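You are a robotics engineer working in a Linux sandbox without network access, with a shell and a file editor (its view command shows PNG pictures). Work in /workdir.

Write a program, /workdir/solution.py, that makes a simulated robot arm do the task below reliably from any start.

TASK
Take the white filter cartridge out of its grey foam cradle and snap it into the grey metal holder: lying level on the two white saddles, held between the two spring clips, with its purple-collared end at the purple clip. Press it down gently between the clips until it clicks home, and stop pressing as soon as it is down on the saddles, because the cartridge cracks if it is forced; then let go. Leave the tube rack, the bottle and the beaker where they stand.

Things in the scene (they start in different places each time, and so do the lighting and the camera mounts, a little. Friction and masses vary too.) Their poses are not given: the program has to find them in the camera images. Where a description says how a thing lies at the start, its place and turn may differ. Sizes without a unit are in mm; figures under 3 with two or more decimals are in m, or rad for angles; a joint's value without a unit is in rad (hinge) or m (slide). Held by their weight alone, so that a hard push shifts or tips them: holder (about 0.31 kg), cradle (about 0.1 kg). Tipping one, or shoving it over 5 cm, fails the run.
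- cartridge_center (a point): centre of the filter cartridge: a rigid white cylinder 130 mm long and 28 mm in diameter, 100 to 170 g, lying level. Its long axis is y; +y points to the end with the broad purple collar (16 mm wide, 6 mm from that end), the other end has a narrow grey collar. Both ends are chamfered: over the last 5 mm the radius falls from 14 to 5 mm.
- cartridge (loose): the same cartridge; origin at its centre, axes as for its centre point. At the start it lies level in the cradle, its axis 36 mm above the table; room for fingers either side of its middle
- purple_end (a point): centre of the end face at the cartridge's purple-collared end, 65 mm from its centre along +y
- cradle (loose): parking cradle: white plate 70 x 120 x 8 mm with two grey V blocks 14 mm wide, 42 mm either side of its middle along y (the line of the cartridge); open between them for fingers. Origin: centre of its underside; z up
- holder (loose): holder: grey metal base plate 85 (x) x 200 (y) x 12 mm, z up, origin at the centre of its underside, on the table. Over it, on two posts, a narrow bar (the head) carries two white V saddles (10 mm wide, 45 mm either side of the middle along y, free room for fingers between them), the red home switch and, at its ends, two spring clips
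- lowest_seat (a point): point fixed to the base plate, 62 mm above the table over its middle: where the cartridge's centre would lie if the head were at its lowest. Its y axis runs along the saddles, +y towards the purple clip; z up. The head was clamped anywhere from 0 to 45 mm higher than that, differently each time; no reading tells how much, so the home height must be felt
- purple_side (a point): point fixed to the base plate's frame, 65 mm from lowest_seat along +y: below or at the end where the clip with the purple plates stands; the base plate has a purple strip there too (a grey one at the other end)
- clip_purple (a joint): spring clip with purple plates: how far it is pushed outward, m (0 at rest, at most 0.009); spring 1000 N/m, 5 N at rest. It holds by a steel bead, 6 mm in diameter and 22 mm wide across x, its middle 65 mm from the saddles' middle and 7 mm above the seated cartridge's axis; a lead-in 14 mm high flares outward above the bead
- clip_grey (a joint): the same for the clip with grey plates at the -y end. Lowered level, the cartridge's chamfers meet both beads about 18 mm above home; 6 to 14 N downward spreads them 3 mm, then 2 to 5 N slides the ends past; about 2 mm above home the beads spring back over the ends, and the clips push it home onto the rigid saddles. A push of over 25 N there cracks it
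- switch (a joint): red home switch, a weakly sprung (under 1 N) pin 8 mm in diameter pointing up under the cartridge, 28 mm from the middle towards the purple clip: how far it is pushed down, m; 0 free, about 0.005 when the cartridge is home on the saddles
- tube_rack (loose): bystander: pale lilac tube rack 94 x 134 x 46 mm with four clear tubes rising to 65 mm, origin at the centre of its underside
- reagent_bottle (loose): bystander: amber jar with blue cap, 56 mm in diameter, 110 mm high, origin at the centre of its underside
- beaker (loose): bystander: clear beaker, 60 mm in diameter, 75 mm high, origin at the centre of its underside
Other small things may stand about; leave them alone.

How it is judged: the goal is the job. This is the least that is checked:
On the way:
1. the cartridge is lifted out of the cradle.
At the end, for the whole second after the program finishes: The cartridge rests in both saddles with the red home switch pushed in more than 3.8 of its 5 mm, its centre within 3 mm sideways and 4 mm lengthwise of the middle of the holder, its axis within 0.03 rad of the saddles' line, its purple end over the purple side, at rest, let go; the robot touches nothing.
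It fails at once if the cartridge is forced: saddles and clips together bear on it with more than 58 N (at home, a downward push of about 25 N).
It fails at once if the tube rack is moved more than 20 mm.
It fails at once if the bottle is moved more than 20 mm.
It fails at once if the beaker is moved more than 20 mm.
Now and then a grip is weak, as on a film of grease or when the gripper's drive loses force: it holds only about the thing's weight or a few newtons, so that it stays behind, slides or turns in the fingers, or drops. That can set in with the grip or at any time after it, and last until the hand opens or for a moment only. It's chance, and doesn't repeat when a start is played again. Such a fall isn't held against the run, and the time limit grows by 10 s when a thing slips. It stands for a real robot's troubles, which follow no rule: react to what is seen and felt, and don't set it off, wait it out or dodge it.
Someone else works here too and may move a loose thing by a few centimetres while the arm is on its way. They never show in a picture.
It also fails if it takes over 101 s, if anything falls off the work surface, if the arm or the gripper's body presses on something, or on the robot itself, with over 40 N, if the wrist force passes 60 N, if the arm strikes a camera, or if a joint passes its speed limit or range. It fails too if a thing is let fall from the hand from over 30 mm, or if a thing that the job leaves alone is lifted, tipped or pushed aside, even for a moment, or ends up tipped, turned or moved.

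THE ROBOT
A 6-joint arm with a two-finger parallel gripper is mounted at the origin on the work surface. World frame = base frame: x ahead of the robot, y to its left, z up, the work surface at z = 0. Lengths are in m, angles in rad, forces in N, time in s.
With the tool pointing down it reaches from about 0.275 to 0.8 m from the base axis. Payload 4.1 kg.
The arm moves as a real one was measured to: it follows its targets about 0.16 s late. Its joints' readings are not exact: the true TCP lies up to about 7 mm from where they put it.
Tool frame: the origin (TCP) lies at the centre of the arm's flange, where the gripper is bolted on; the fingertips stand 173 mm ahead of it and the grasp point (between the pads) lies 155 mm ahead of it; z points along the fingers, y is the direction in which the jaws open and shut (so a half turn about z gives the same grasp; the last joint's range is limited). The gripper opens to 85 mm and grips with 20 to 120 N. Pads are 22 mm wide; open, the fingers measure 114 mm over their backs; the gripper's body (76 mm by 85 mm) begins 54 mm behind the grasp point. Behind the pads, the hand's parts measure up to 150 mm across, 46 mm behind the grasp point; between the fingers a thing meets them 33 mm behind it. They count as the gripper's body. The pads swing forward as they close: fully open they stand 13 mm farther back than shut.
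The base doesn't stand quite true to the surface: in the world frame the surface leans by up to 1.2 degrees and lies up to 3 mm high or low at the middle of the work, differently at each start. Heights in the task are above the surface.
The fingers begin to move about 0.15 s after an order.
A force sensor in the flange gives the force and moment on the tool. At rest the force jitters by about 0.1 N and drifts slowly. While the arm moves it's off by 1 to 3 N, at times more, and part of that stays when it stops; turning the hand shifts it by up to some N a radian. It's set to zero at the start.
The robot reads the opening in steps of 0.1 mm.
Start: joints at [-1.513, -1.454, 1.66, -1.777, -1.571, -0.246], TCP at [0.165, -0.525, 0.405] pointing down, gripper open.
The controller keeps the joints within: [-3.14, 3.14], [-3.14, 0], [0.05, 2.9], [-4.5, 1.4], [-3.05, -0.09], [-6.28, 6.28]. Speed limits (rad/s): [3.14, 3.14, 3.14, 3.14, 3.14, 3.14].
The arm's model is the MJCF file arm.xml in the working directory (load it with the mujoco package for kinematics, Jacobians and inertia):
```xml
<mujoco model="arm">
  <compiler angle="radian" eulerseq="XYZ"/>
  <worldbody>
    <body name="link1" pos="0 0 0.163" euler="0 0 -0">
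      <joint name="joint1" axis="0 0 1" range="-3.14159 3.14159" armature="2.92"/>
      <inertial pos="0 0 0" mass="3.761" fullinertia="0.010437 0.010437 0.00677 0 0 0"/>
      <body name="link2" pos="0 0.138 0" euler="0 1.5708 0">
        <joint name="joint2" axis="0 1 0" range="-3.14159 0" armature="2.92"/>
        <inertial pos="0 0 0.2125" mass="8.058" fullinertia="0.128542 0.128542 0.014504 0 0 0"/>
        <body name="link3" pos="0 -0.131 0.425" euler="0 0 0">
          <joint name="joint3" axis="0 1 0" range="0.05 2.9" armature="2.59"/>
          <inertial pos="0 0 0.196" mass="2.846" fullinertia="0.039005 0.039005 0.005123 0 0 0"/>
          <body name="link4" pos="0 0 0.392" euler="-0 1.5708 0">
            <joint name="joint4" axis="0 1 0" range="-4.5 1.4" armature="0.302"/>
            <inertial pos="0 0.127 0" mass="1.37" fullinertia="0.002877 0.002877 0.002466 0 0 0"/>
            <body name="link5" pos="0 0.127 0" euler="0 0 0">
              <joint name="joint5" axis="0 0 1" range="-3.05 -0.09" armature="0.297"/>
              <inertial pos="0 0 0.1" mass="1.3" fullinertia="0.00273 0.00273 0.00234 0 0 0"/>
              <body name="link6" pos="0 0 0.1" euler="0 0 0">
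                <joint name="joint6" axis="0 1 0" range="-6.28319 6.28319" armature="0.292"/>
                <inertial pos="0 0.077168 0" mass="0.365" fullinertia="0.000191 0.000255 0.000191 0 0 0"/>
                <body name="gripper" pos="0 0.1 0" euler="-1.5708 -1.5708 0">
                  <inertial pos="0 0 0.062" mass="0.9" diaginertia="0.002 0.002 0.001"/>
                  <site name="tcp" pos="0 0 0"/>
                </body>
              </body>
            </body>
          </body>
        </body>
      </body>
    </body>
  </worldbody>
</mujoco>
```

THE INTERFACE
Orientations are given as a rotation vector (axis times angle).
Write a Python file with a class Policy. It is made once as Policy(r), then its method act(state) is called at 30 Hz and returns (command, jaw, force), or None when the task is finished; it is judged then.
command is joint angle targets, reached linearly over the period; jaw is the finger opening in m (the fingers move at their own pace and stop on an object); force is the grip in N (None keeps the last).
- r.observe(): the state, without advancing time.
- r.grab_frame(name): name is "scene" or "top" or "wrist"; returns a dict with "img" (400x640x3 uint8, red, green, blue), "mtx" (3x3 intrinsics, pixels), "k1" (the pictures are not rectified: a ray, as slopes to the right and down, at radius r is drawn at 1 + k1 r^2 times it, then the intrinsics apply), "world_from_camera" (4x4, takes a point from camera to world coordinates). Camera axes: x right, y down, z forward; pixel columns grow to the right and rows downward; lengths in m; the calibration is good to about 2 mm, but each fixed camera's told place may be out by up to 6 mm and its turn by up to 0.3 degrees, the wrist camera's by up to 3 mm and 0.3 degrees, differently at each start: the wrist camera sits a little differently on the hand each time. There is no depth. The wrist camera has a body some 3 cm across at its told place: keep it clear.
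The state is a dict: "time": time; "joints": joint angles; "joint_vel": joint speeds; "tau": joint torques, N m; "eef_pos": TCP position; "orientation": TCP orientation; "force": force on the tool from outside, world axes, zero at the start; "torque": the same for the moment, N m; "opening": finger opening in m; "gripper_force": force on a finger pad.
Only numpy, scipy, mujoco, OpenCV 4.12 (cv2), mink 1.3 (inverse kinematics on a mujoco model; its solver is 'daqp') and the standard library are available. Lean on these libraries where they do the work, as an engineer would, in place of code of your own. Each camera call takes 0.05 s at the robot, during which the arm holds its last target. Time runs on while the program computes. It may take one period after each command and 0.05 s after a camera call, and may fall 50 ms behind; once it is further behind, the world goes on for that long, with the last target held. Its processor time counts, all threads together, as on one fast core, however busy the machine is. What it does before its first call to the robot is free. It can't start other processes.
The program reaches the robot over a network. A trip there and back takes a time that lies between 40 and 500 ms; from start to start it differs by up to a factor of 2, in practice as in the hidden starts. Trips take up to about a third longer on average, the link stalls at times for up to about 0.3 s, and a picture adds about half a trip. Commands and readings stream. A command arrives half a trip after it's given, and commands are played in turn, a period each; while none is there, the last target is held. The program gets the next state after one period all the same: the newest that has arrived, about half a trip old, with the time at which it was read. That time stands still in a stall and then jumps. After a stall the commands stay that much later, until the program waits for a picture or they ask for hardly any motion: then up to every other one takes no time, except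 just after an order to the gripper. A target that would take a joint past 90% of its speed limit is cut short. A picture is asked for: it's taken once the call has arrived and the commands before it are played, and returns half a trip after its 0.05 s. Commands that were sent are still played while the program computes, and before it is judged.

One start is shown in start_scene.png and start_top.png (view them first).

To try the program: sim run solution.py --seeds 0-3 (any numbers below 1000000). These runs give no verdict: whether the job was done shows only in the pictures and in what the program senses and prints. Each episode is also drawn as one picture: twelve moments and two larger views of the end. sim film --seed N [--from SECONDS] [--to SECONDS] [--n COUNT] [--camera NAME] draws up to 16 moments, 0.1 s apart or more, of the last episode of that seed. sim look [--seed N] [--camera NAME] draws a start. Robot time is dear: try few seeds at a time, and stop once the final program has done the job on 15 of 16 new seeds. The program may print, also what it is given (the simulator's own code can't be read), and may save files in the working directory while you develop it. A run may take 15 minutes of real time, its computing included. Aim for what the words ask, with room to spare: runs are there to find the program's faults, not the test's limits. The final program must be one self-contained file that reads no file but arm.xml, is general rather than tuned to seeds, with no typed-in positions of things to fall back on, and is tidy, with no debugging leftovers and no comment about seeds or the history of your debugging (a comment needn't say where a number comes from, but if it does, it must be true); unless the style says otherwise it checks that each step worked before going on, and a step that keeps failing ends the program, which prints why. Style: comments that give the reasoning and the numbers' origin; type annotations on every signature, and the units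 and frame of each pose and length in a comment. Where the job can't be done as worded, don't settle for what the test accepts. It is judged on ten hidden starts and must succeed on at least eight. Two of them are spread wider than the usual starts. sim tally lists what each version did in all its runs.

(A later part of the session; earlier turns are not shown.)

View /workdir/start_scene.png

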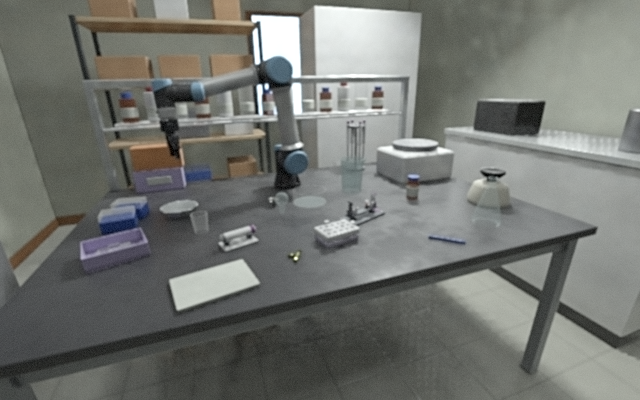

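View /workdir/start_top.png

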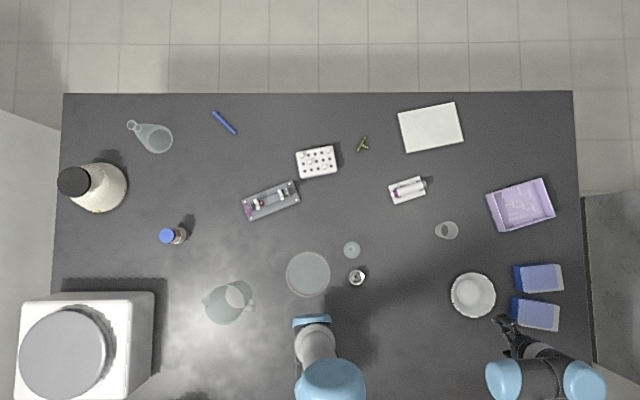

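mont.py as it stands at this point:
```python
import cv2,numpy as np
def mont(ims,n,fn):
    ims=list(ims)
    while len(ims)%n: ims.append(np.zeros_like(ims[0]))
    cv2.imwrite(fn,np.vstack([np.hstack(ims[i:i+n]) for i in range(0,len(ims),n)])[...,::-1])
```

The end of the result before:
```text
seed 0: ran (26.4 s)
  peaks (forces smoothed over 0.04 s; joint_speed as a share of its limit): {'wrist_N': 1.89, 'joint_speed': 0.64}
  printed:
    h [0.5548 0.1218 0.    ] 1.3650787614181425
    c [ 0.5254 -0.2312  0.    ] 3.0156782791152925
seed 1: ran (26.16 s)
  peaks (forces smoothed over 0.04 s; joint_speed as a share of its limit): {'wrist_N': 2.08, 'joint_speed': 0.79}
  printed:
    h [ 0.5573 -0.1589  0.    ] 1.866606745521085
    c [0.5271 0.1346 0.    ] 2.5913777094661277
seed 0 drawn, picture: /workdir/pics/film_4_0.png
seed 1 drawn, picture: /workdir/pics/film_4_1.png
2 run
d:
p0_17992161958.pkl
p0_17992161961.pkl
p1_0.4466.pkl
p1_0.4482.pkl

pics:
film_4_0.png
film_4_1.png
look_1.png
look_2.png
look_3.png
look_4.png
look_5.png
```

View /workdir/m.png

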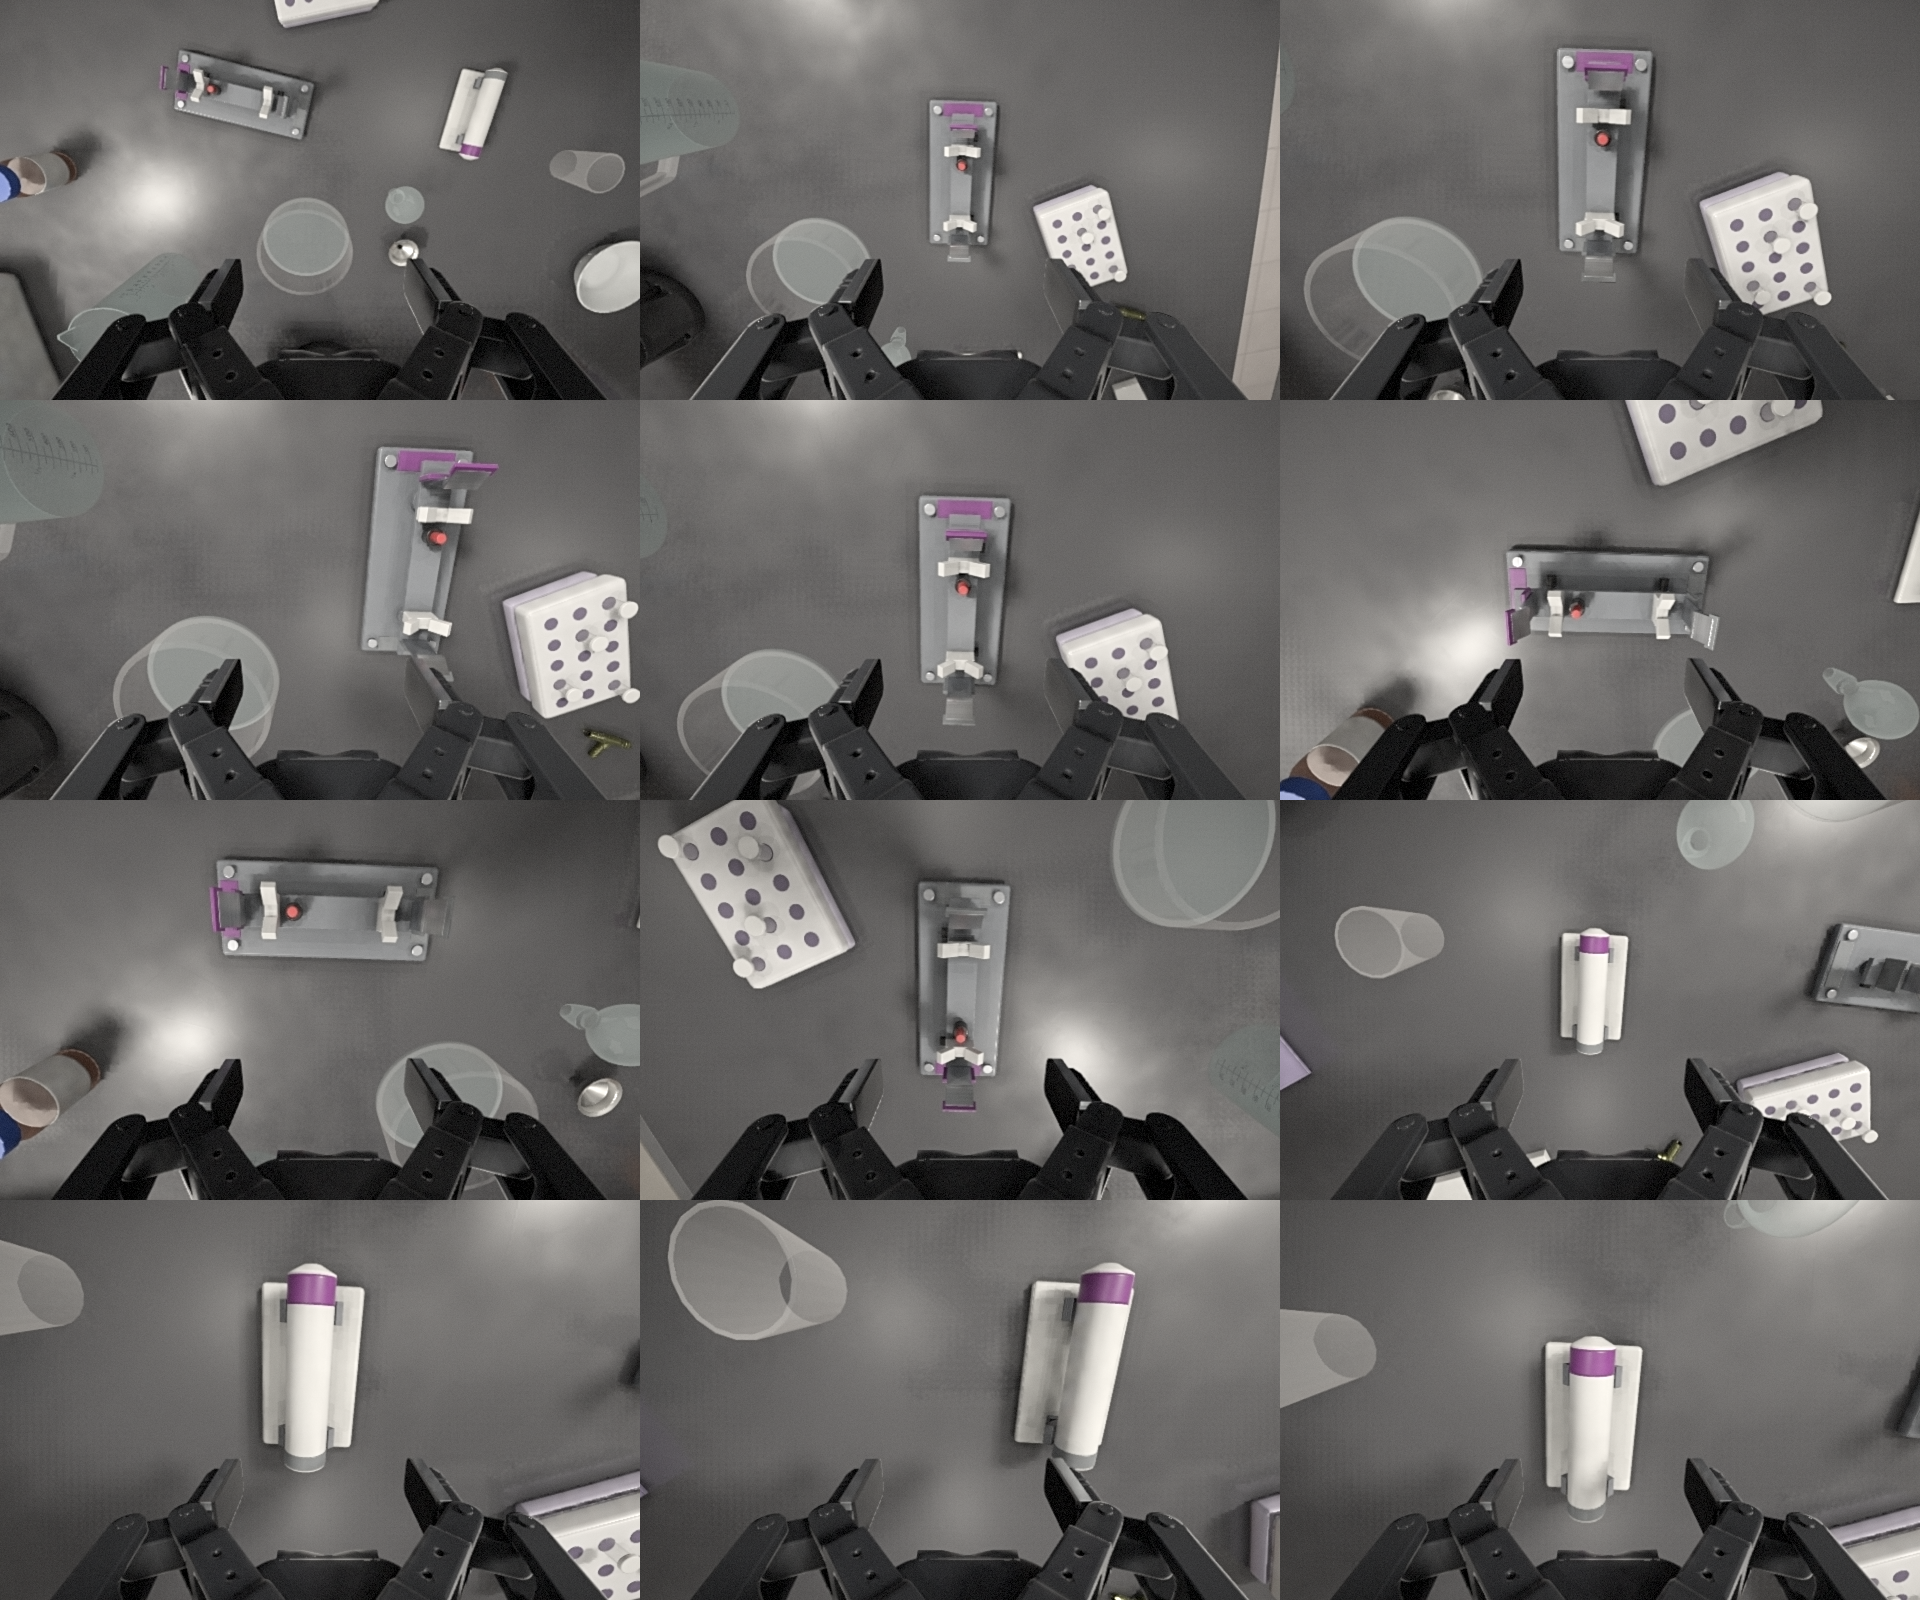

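```bash
cd /workdir; python -c "
import pickle;from mont import *
fr,_=pickle.load(open('d/p1_0.4466.pkl','rb'))
def c(i,x,y,w=160,h=260): return cv2.resize(fr[i]['img'][y:y+h,x:x+w],None,fx=4,fy=4,interpolation=cv2.INTER_CUBIC)
mont([c(4,240,30),c(5,345,30),c(6,245,80)],3,'m.png')
fr2=fr
a=[c(7,210,130,260,130),c(8,200,45,260,130)]
fr,_=pickle.load(open('d/p1_0.4482.pkl','rb'))
a+=[c(7,190,130,260,130),c(8,190,45,260,130)]
mont(a,2,'m2.png')
mont([f['img'] for f in fr[2:14]],3,'m3.png')
"
```

View /workdir/m.png

View /workdir/m2.png

View /workdir/m3.png

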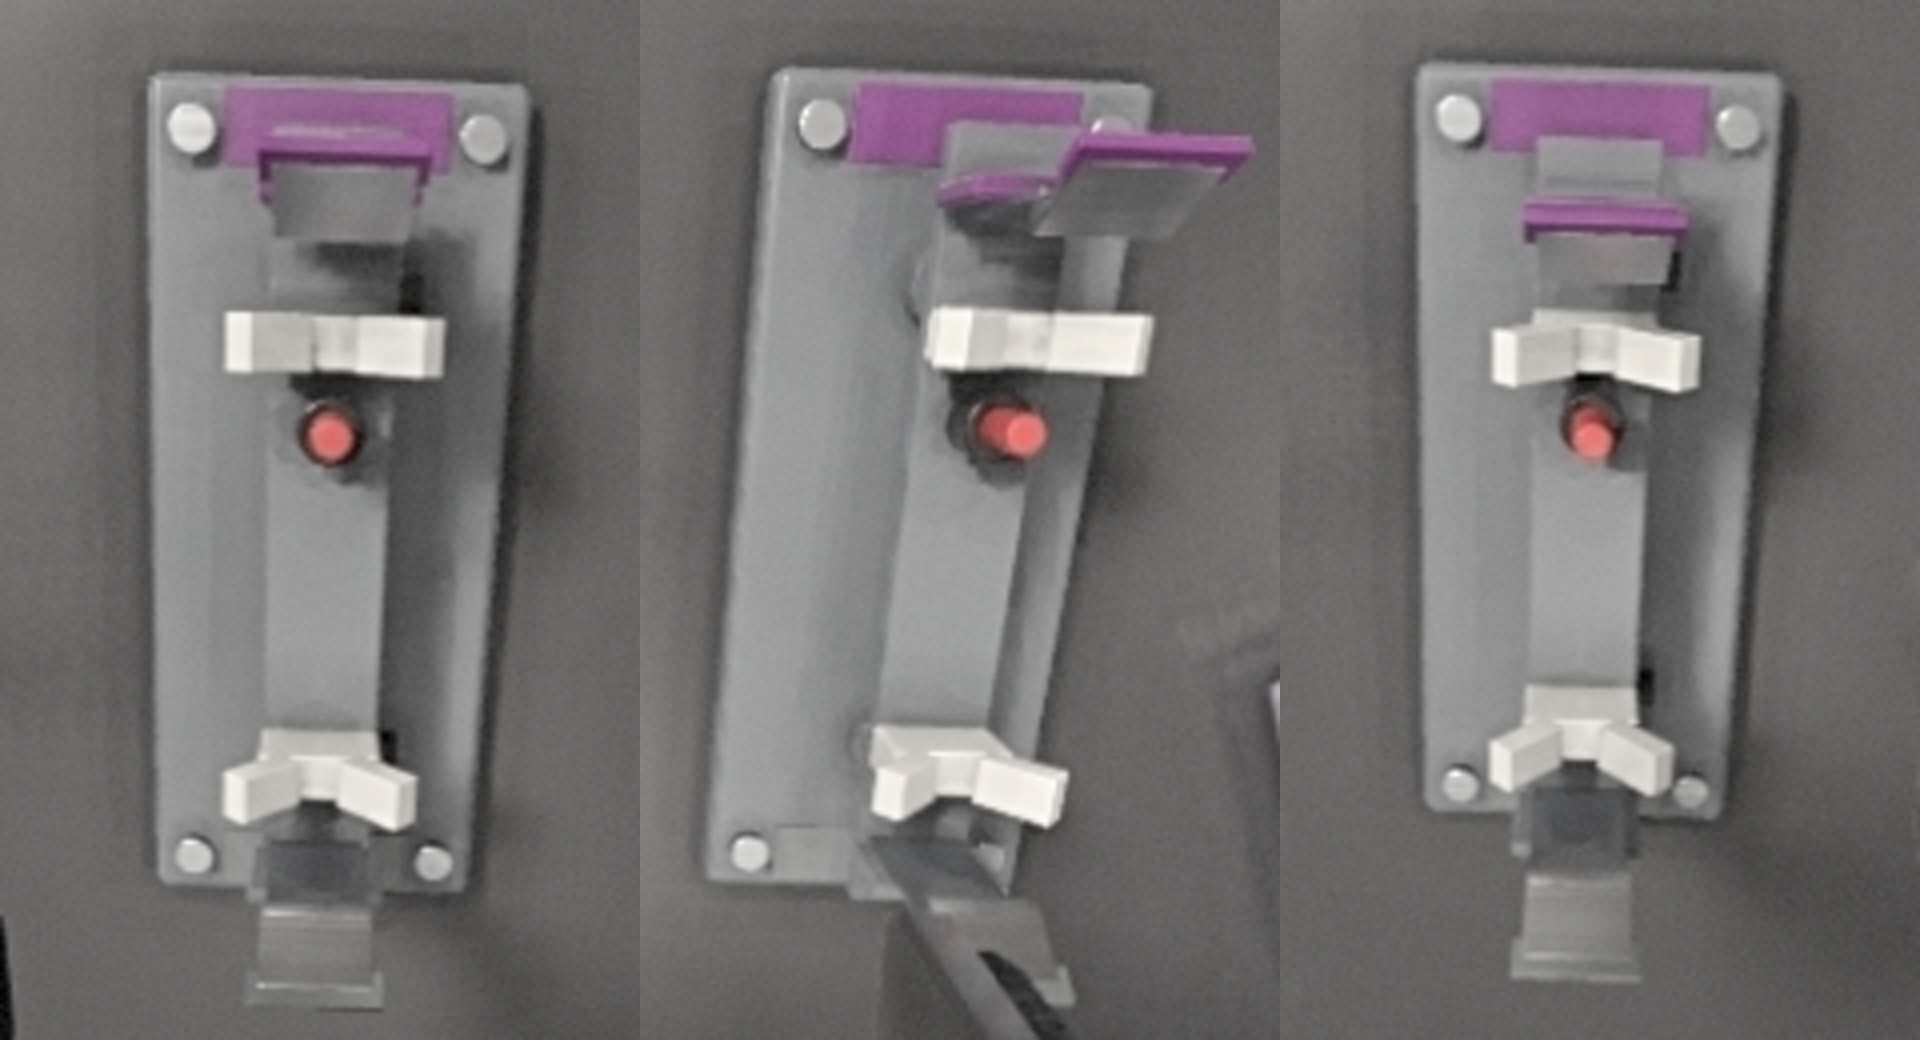

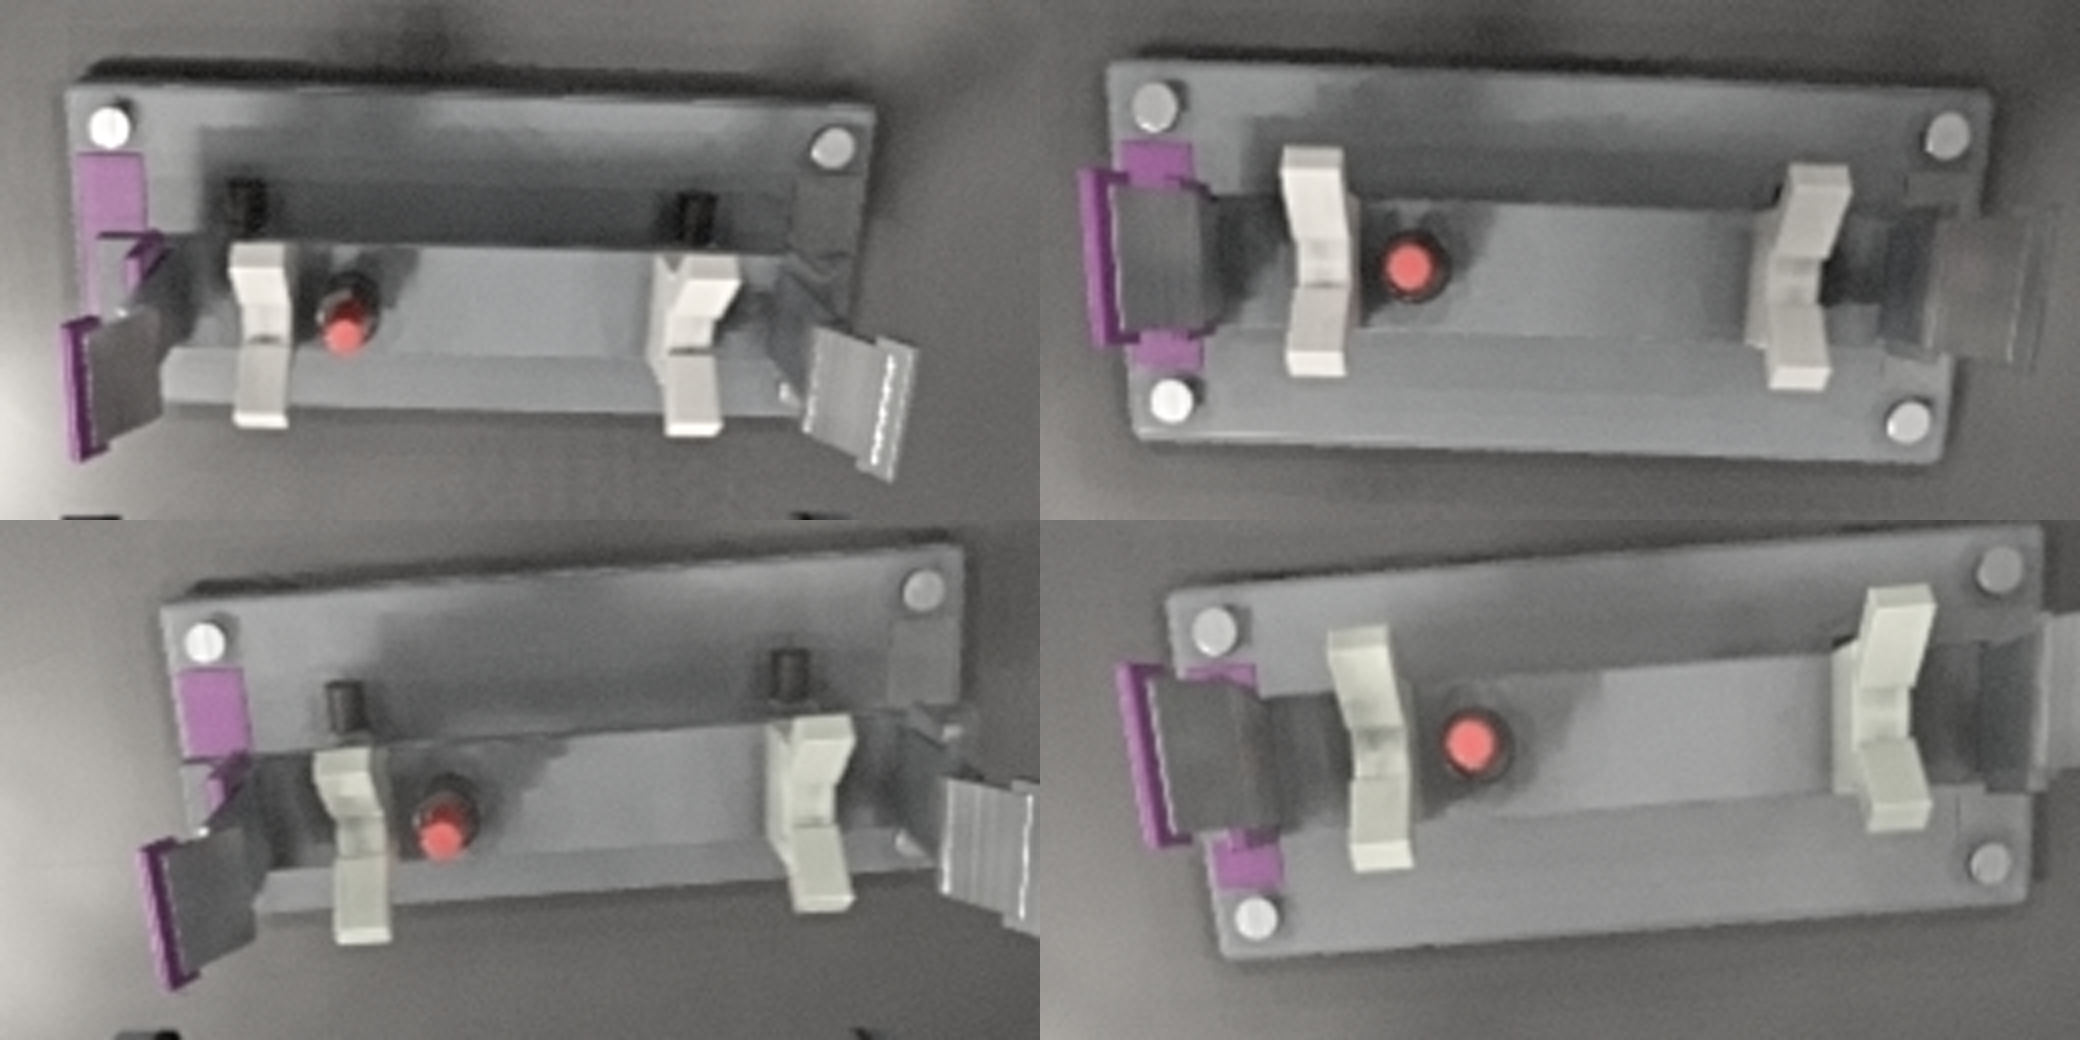

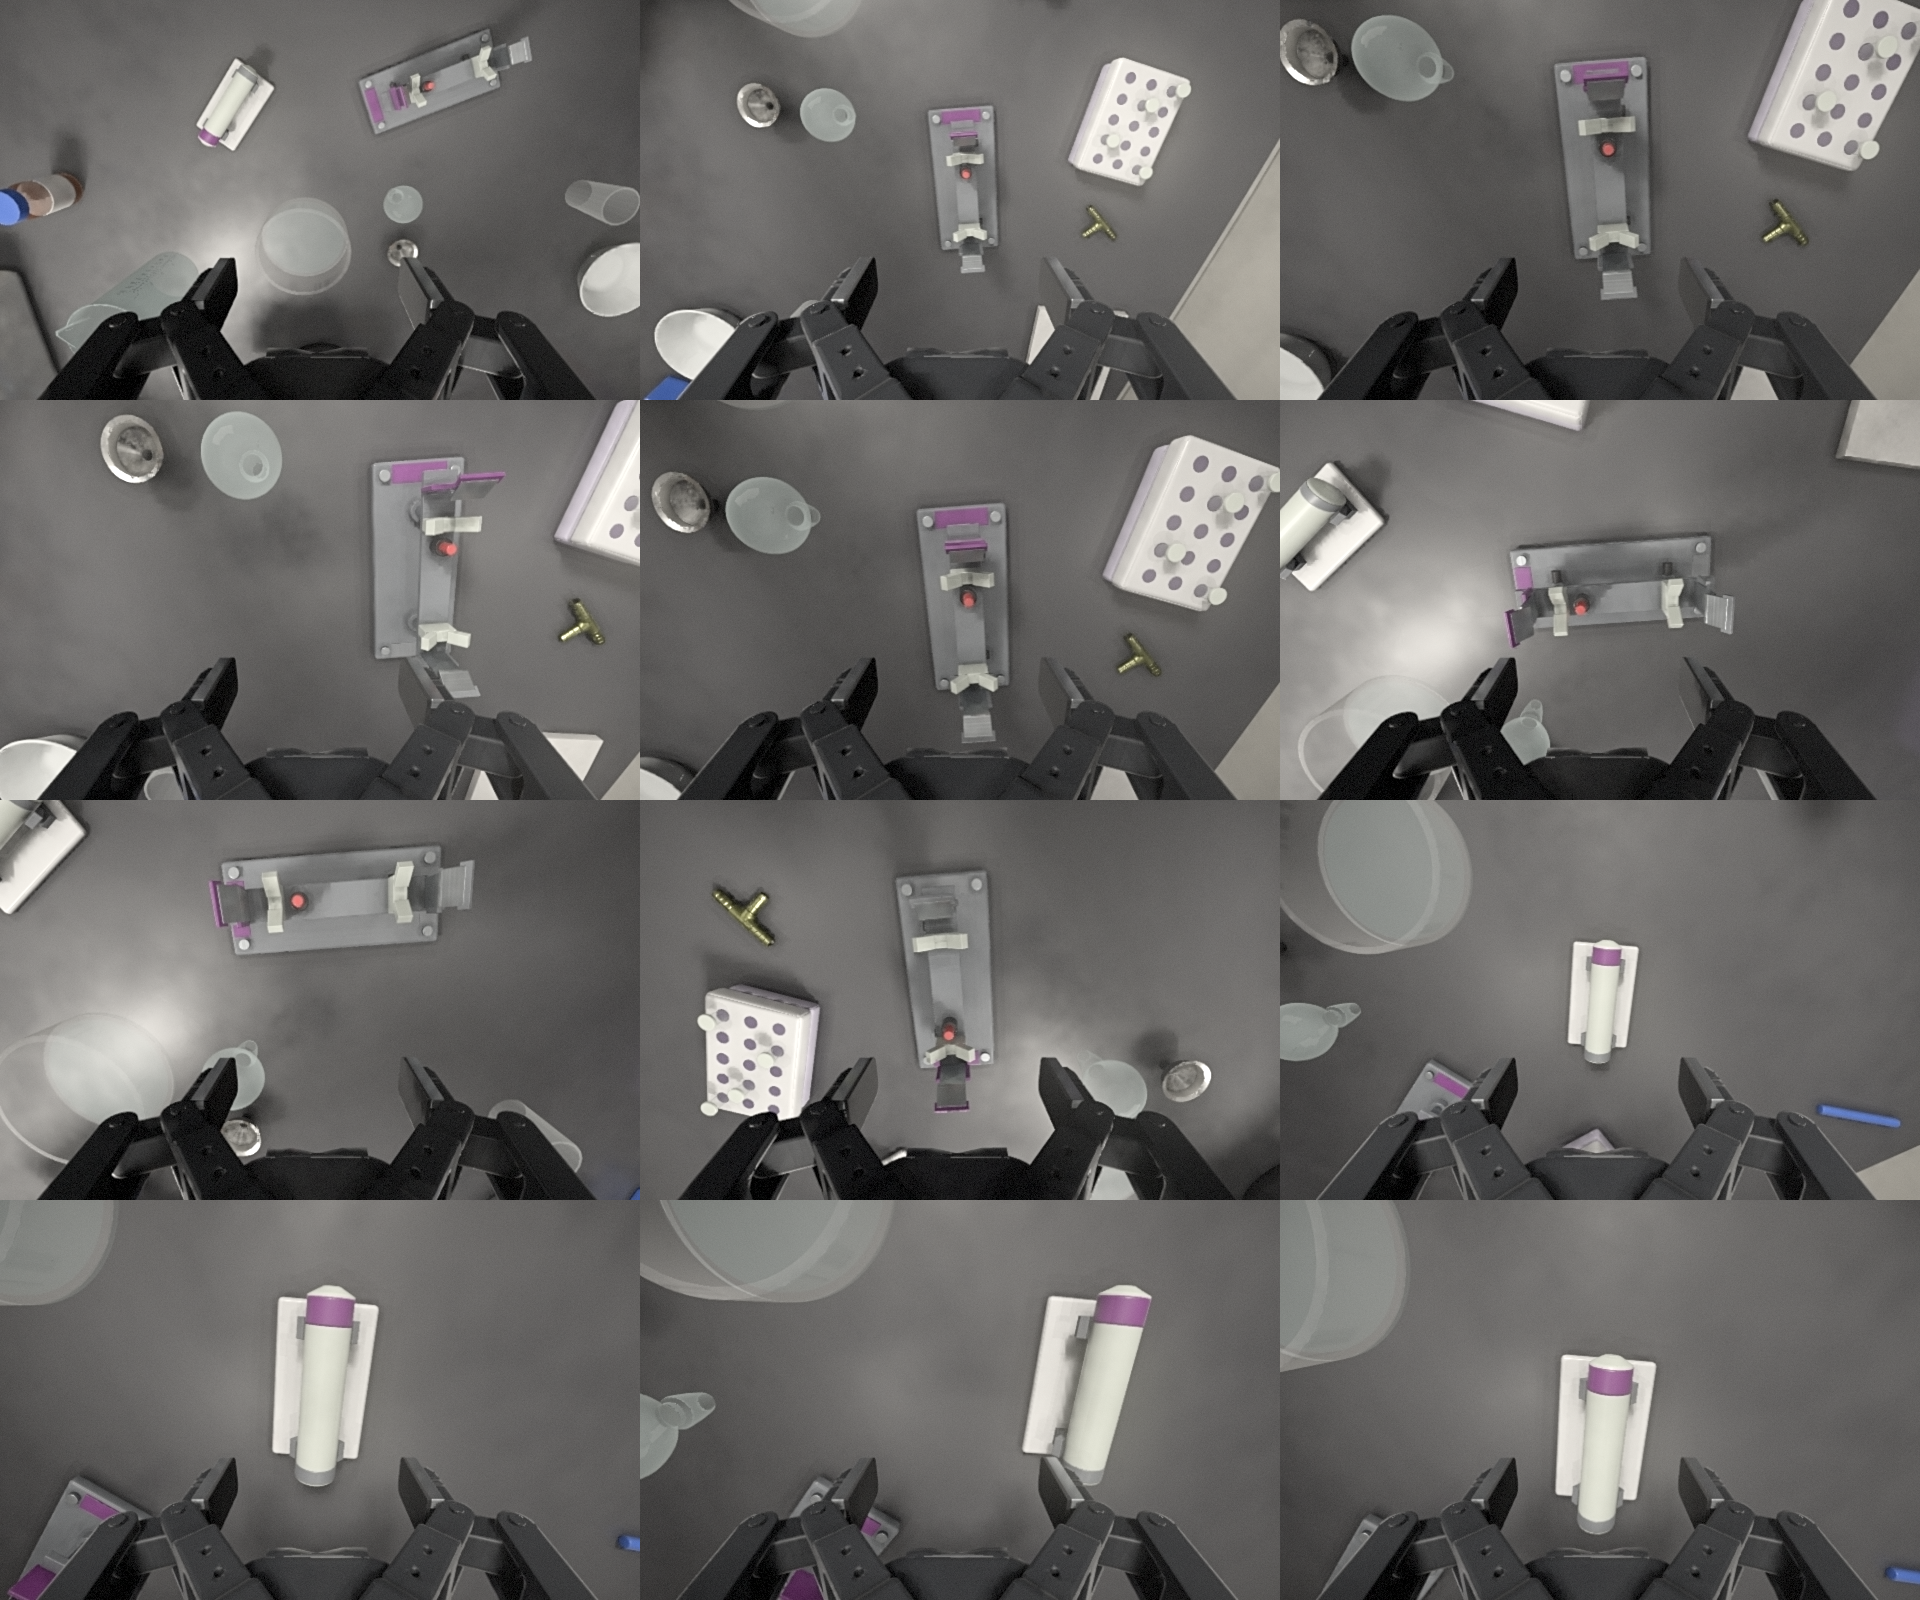

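```bash
cd /workdir; cat > tri.py <<'E'
import pickle,numpy as np,cv2
from scipy.optimize import least_squares
from scipy.spatial.transform import Rotation as R
np.set_printoptions(precision=2,suppress=True,linewidth=150)
fr,_=pickle.load(open('d/p1_0.4466.pkl','rb'))
off={4:(240,30,0),5:(345,30,640),6:(245,80,1280),7:(210,130,0),8:(200,45,1040)}
P=dict(A={4:(191,128),5:(821,124),6:(1459,117),8:(1171,400)},B={4:(483,138),6:(1737,127),7:(109,127),8:(1155,105)},
C={4:(194,854),5:(749,851),6:(1460,783),8:(1908,422)},D={4:(433,861),6:(1691,791),7:(832,147),8:(1947,134)},
pin={4:(331,437),5:(1025,433),6:(1592,440),7:(344,335),8:(1409,267)},
sTL={4:(226,88),5:(861,81),6:(1492,79)},sTR={4:(454,95),5:(1083,93),6:(1709,87),7:(78,153),8:(1122,142)},sBR={4:(449,174),6:(1705,156),7:(143,154),8:(1192,144)},
Lo1={4:(226,312),6:(1492,329),5:(935,307),8:(1290,375)},Lo2={4:(226,372),6:(1494,381),5:(930,365),8:(1345,375)},
Lr1={4:(253,313),6:(1514,336),5:(973,310),8:(1285,354)},Lr2={4:(253,372),6:(1515,388),5:(966,368),8:(1343,355)},
Rr1={4:(425,319),6:(1681,339),5:(1148,316),8:(1281,165),7:(231,273)},Rr2={4:(425,377),6:(1680,392),5:(1139,375),8:(1341,166),7:(285,274)},
Ro1={4:(444,319),6:(1699,336),5:(1153,316),8:(1285,148),7:(232,244)},Ro2={4:(443,377),6:(1697,387),5:(1144,374),8:(1341,149),7:(284,244)},
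gLr={4:(246,826),5:(902,819),6:(1508,789),8:(1829,371)},gRr={4:(398,832),5:(1056,828),6:(1657,795),8:(1850,185),7:(739,281)},
gbL={4:(263,729),5:(873,727),6:(1527,686)},gbR={4:(379,733),5:(990,730),6:(1635,689),7:(654,254)},
gvL={4:(300,796),5:(938,792),6:(1563,757),8:(1818,306)},gvR={4:(336,798),5:(974,794),6:(1597,759),7:(714,318),8:(1821,262)},
pL={4:(259,150),5:(1079,133),6:(1525,205),7:(80,462),8:(1095,343)},pR={4:(432,155),5:(1254,139),6:(1688,211),7:(62,322),8:(1078,169)},
gL={4:(247,1003),6:(1511,975),7:(893,482)},gR={4:(382,1008),6:(1640,980),7:(918,348),5:(1073,1003)},
barL={5:(948,124),6:(1537,137)},plTL={4:(151,73),5:(777,67),6:(1419,64),8:(1136,436)},plTR={4:(527,86),5:(1152,85),6:(1781,75),7:(66,86),8:(1108,62)},plBL={4:(160,881),5:(706,879),6:(1426,810),8:(1943,461)})
N=list(P)
def res(x):
    E=np.eye(4);E[:3,:3]=R.from_rotvec(x[:3]).as_matrix();E[:3,3]=x[3:6];o=[*(x[:3]/.003),*(x[3:6]/.002)]
    for k,n in enumerate(N):
        for i,(u,v) in P[n].items():
            f=fr[i];T=np.linalg.inv(f['world_from_camera']@E);p=T[:3,:3]@x[6+3*k:9+3*k]+T[:3,3];p=p[:2]/p[2];p=p*(1+f['k1']*p@p)
            a=off[i];o+=list((p*f['mtx'][0,0]+f['mtx'][:2,2]-[(u-a[2]+.5)/4-.5+a[0],(v+.5)/4-.5+a[1]])/.4)
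    return o
s=least_squares(res,np.r_[np.zeros(6),np.tile([.55,.12,.05],len(N))],loss='soft_l1');print(s.x[:6]*1e3,np.std(s.fun)*.4)
X=dict(zip(N,s.x[6:].reshape(-1,3)));c=sum(X[k] for k in 'ABCD')/4;y=X['A']+X['B']-X['C']-X['D'];y/=np.linalg.norm(y);x=X['B']+X['D']-X['A']-X['C'];z=np.cross(x,y);z/=np.linalg.norm(z);x=np.cross(y,z)
print(c*1e3,z*1e3)
for n in N: print(n,np.array([x,y,z])@(X[n]-c)*1e3)
E
python tri.py
python -c "
import pickle;from mont import *
o=[]
for n in ['0.4466','0.4482']:
  fr,_=pickle.load(open(f'd/p1_{n}.pkl','rb'))
  def c(i,x,y,w=130,h=250): return cv2.resize(fr[i]['img'][y:y+h,x:x+w],None,fx=4,fy=4,interpolation=cv2.INTER_CUBIC)
  o+=[c(11,255,50),c(12,375,50)]
mont(o,4,'m.png')"
```

View /workdir/m.png

```text
[-1.8   0.94  9.58 -1.91 -2.5  -0.52] 0.5018574376248791
[553.74 115.79  23.02] [-17.84  -8.31 999.81]
A [-31.98  87.99   0.04]
B [31.98 87.89 -0.04]
C [-32.11 -88.07  -0.04]
D [ 32.11 -87.8    0.04]
pin [ 0.79 27.97 54.16]
sTL [-24.4   96.37   0.45]
sTR [24.96 96.37 -1.8 ]
sBR [25.   80.99 -3.32]
Lo1 [-19.35  49.91  54.84]
Lo2 [-19.04  39.66  55.2 ]
Lr1 [-14.68  49.75  61.18]
Lr2 [-14.41  39.6   60.71]
Rr1 [16.58 49.7  61.34]
Rr2 [17.09 39.55 60.95]
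Ro1 [20.34 49.86 55.79]
Ro2 [20.59 39.75 55.88]
gLr [-14.6  -49.32  61.77]
gRr [ 17.16 -49.56  61.97]
gbL [-12.65 -41.13  29.01]
gbR [ 13.28 -39.71  31.71]
gvL [ -3.4  -48.56  48.95]
gvR [  4.4  -49.21  48.07]
pL [-11.64  74.9   87.1 ]
pR [14.37 75.2  87.01]
gL [-12.   -74.32  88.16]
gR [ 14.01 -74.66  87.83]
barL [-12.77  84.75  27.11]
plTL [-41.67  99.51  -5.83]
plTR [41.24 99.16 -4.59]
plBL [-42.11 -99.57  -4.5 ]
```

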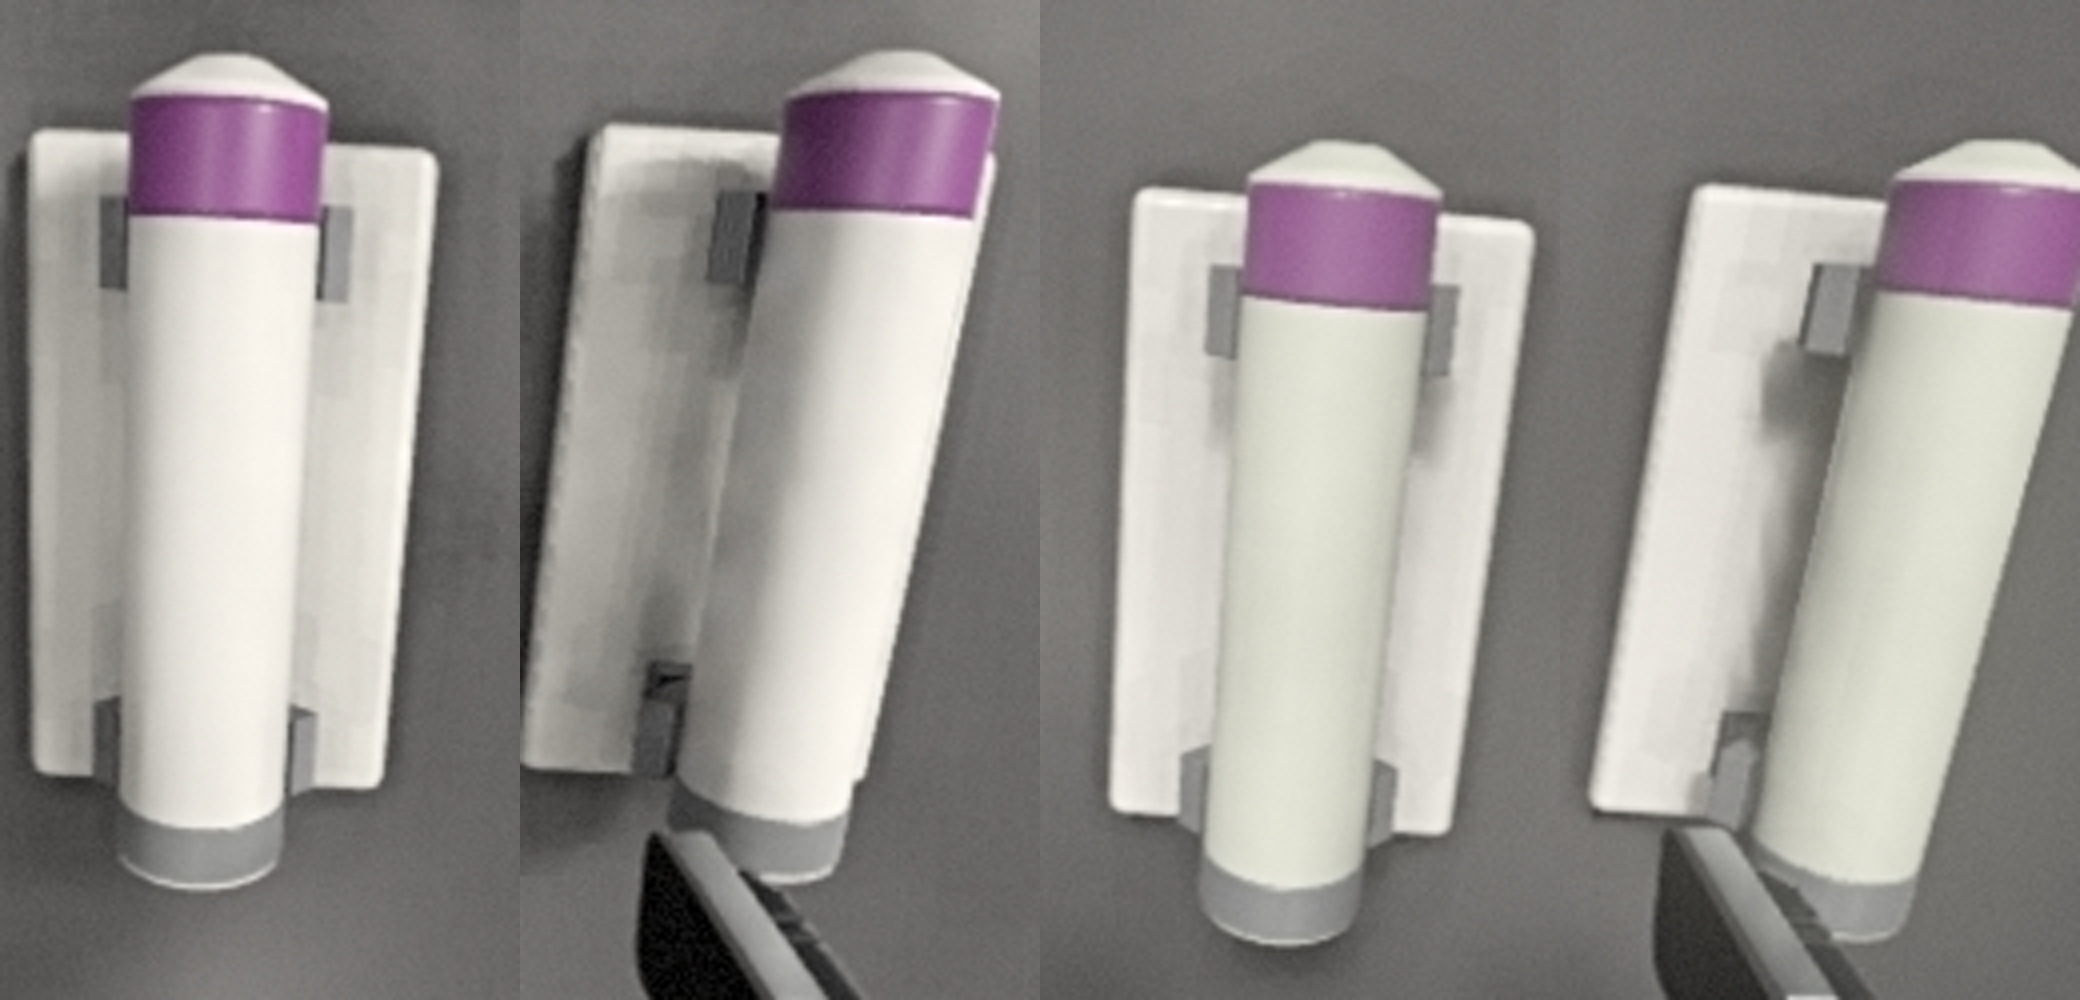

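```bash
cd /workdir; cat > chk.py <<'E'
import pickle,numpy as np
from scipy.spatial.transform import Rotation as R
np.set_printoptions(precision=2,suppress=True,linewidth=170)
for n in ['0.4466','0.4482']:
    fr,log=pickle.load(open(f'd/p1_{n}.pkl','rb'))
    for f in fr[2:]:
        p,y=f['cmd'];T=np.eye(4);T[:3,:3]=[[np.cos(y),np.sin(y),0],[np.sin(y),-np.cos(y),0],[0,0,-1]];T[:3,3]=p
        E=np.linalg.inv(T)@f['world_from_camera'];print(round(f['st']['time'],2),E[:3,3]*1e3,R.from_matrix(E[:3,:3]).as_rotvec()*1e3,(f['st']['eef_pos']-p)*1e3,f['st']['force'],f['st']['torque'])
fr,log=pickle.load(open(f'd/p1_0.4466.pkl','rb'))
for st,q in log[40:130:2]: print(round(st['time'],3),(st['joints']-q)*1e3,st['force'])
E
python chk.py
```

```text
4.16 [78.34  0.1  30.29] [-243.96 -245.29 1556.37] [-0.  0. -0.] [-6.23 -3.46 -0.38] [-0.1   0.2   0.05]
6.23 [78.31  0.09 30.27] [-243.9  -245.39 1556.84] [-0.01 -0.01 -0.  ] [-4.78 -9.38 -0.08] [-0.3   0.15  0.1 ]
7.56 [78.44  0.09 30.09] [-243.88 -245.4  1556.34] [0.   0.01 0.02] [-3.99 -9.3   0.02] [-0.31  0.12  0.1 ]
8.9 [78.38  0.41 30.22] [-244.04 -245.19 1556.28] [ 0.04 -0.01  0.01] [-4.31 -9.21 -0.34] [-0.3   0.13  0.09]
10.3 [78.28 -0.1  30.32] [-243.93 -245.33 1556.29] [-0.01 -0.    0.  ] [-5.06 -9.58  0.27] [-0.3   0.17  0.1 ]
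12.56 [78.36  0.03 30.29] [-244.   -245.21 1555.84] [-0. -0. -0.] [-5.92 -1.57 -0.18] [-0.04  0.19  0.04]
13.88 [78.53  0.06 30.25] [-243.91 -245.25 1556.28] [ 0.03 -0.01  0.01] [-4.39 -2.01 -0.54] [-0.05  0.15  0.04]
16.16 [78.36  0.06 30.29] [-243.99 -245.24 1556.  ] [-0. -0. -0.] [ 1.68 -0.23 -0.47] [ 0.01 -0.06  0.01]
18.52 [78.36  0.15 30.31] [-244.02 -245.18 1555.66] [-0.  0. -0.] [ 3.15 -8.07 -0.17] [-0.27 -0.12  0.06]
19.89 [78.42  0.07 30.17] [-243.93 -245.17 1556.32] [-0.01  0.    0.01] [ 3.25 -7.64  0.76] [-0.27 -0.12  0.06]
21.2 [78.37  0.29 30.31] [-243.95 -245.29 1556.43] [ 0.    0.03 -0.  ] [ 3.06 -7.39 -0.13] [-0.25 -0.12  0.06]
22.66 [78.33  0.02 30.28] [-243.98 -245.3  1556.29] [ 0.   -0.01  0.01] [ 3.39 -8.29 -0.16] [-0.28 -0.13  0.06]
24.97 [78.36 -0.   30.29] [-244.06 -245.14 1555.4 ] [-0.  0. -0.] [-4.59 -9.23  0.21] [-0.31  0.15  0.1 ]
3.89 [78.34  0.1  30.3 ] [-243.96 -245.29 1556.37] [-0.   -0.   -0.01] [ 1.62  4.22 -0.46] [ 0.03 -0.01  0.08]
6.31 [78.39  0.09 30.28] [-243.92 -245.35 1556.71] [-0.    0.01 -0.  ] [-4.64  6.35  0.44] [0.04 0.02 0.07]
7.6 [78.42  0.07 30.12] [-243.82 -245.28 1556.34] [-0.   -0.    0.02] [-4.41  6.13  0.75] [0.05 0.02 0.08]
8.84 [78.33  0.34 30.25] [-244.02 -245.32 1556.41] [0.04 0.01 0.01] [-3.76  6.11  0.35] [0.04 0.01 0.07]
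10.15 [78.29 -0.11 30.31] [-243.95 -245.27 1556.22] [-0.01 -0.   -0.  ] [-4.75  5.47 -0.14] [0.04 0.01 0.08]
12.33 [78.36  0.05 30.29] [-243.99 -245.24 1556.08] [ 0.  0. -0.] [0.66 4.26 0.15] [ 0.03 -0.02  0.07]
13.62 [78.5   0.09 30.26] [-243.97 -245.25 1556.37] [0.01 0.   0.  ] [2.02 5.59 0.43] [ 0.03 -0.02  0.09]
15.84 [78.36  0.06 30.29] [-243.99 -245.24 1556.02] [ 0.    0.   -0.01] [-0.34 -0.25 -0.17] [ 0.01 -0.01 -0.  ]
18.82 [78.35  0.04 30.29] [-244.   -245.25 1556.1 ] [0. 0. 0.] [-5.67  3.15 -0.01] [0.04 0.02 0.03]
20.04 [78.45  0.07 30.09] [-243.78 -245.24 1556.35] [-0.02  0.01  0.05] [-5.85  3.43  0.52] [0.03 0.02 0.03]
21.36 [78.33  0.25 30.27] [-243.99 -245.32 1556.39] [ 0.01  0.02 -0.  ] [-4.84  4.08 -0.27] [0.03 0.02 0.01]
22.62 [78.29 -0.1  30.3 ] [-243.97 -245.26 1556.21] [-0.   -0.03  0.  ] [-5.43  3.61  0.47] [0.04 0.03 0.03]
24.76 [78.36  0.03 30.29] [-244.02 -245.2  1555.8 ] [ 0.01 -0.01  0.01] [-1.33  6.33 -0.09] [0.04 0.   0.09]
2.058 [-415.6   181.    -58.4  -122.37   -0.04   30.1 ] [-2.02 -0.59 -0.14]
2.167 [-420.3   131.66  -20.81 -110.67   -0.04   -1.59] [-3.52 -0.5  -1.06]
2.233 [-449.58  101.6     4.86 -106.78    0.1   -22.81] [-2.89  0.71  0.4 ]
2.3 [-476.35   71.26   30.01 -101.39   -0.06  -41.56] [-3.54  0.47  0.72]
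2.325 [-524.21   51.96   50.83 -102.8    -0.07  -55.46] [-3.24  0.29  0.34]
2.392 [-531.     16.69   75.84  -92.52   -0.06  -68.81] [-4.22 -2.12 -1.23]
2.483 [-500.88  -22.94   97.89  -75.03   -0.01  -75.9 ] [-4.57 -1.34 -0.92]
2.558 [-473.96  -51.98  113.93  -62.12   -0.01  -77.19] [-4.21 -0.84  0.76]
2.608 [-464.09  -72.56  127.59  -55.29    0.02  -77.11] [-4.38 -1.56 -0.78]
2.675 [-429.54  -89.01  134.81  -46.14    0.02  -71.59] [-3.79 -0.46 -0.88]
2.767 [-363.76  -96.46  131.12  -34.97    0.04  -59.22] [-3.06  1.26 -2.02]
2.792 [-361.84 -104.41  137.85  -33.79    0.04  -57.22] [-3.99 -0.71 -1.43]
2.858 [-314.85 -102.96  130.59  -27.98    0.06  -47.38] [-4.99 -2.04  0.36]
2.95 [-246.21  -91.3   112.09  -21.07    0.08  -34.24] [-4.34 -1.34  0.75]
2.992 [-220.79  -86.33  104.83  -18.78    0.06  -29.24] [-5.48 -3.52  0.06]
3.075 [-165.61  -69.87   83.78  -14.12    0.06  -20.09] [-5.28 -0.34  0.85]
3.15 [-122.32  -54.43   64.81  -10.55    0.08  -13.7 ] [-4.96 -1.6  -0.77]
3.217 [-89.39 -41.3   49.02  -7.82   0.08  -9.36] [-5.9  -3.2   0.85]
3.283 [-62.42 -29.72  35.19  -5.57   0.09  -6.15] [-5.23 -2.47 -0.36]
3.308 [-53.84 -25.86  30.63  -4.83   0.06  -5.19] [-4.74 -3.29 -0.69]
3.375 [-34.81 -17.09  20.23  -3.2    0.06  -3.21] [-6.2  -3.01 -0.56]
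3.492 [-13.5   -6.78   8.06  -1.29   0.05  -1.19] [-6.07 -1.79 -0.4 ]
3.517 [-10.62  -5.37   6.39  -1.02   0.04  -0.91] [-5.74 -2.1  -0.78]
3.617 [-3.6  -1.89  2.23 -0.44  0.02 -0.31] [-6.21 -3.11 -1.02]
4.192 [-0.51 -0.36  0.03  0.35  0.    1.47] [-6.44 -3.15 -0.48]
4.233 [-3.66 -2.7   0.23  2.47  0.   10.91] [-6.03 -3.15 -0.55]
4.317 [-11.24  -8.38   0.78   7.6    0.    33.74] [-6.15 -2.82 -0.49]
4.383 [-24.07 -18.23   1.9   16.33   0.02  73.02] [-6.04 -3.26 -0.49]
4.458 [-42.18 -32.7    3.97  28.72   0.02 129.87] [-6.2  -3.09 -0.33]
4.533 [-64.83 -51.72   7.36  44.36  -0.01 203.36] [-6.28 -2.91 -0.73]
4.575 [-90.73 -74.93  12.54  62.36  -0.01 291.18] [-6.3  -3.08 -0.6 ]
4.642 [-117.53 -100.86   19.7    81.09   -0.02  387.2 ] [-6.1  -3.44 -0.26]
4.717 [-142.13 -127.2    28.77   98.32   -0.07  482.1 ] [-6.65 -3.78  0.41]
4.775 [-163.45 -153.01   39.49  113.21   -0.05  572.19] [-7.29 -4.65  0.56]
4.858 [-173.82 -171.33   50.49  120.37   -0.07  631.56] [-6.33 -5.03 -0.11]
4.925 [-178.95 -185.33   61.19  123.64   -0.08  674.81] [-6.55 -3.95  1.  ]
4.95 [-190.28 -203.9    72.46  130.92   -0.06  736.76] [-6.2  -4.44  0.35]
5.067 [-163.06 -186.52   74.71  111.4    -0.04  664.32] [-6.71 -6.51 -1.89]
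5.133 [-146.89 -175.55   75.73   99.5    -0.02  619.91] [-9.26 -6.55 -2.19]
5.192 [-129.77 -160.61   73.3    87.14   -0.02  563.7 ] [-7.34 -8.92 -0.55]
5.25 [-109.77 -140.02   66.86   73.07   -0.    489.  ] [ -6.65 -10.     0.99]
5.333 [ -79.7  -105.28   52.92   52.44    0.02  366.02] [-5.9  -7.65 -0.75]
5.392 [-60.53 -81.59  42.3   39.53   0.04 283.29] [-6.36 -6.72 -1.54]
5.458 [-41.79 -57.43  30.68  27.11   0.06 199.44] [-6.41 -8.46  0.15]
5.517 [-28.48 -39.64  21.67  18.41   0.06 138.12] [-6.1  -9.64  1.42]
```

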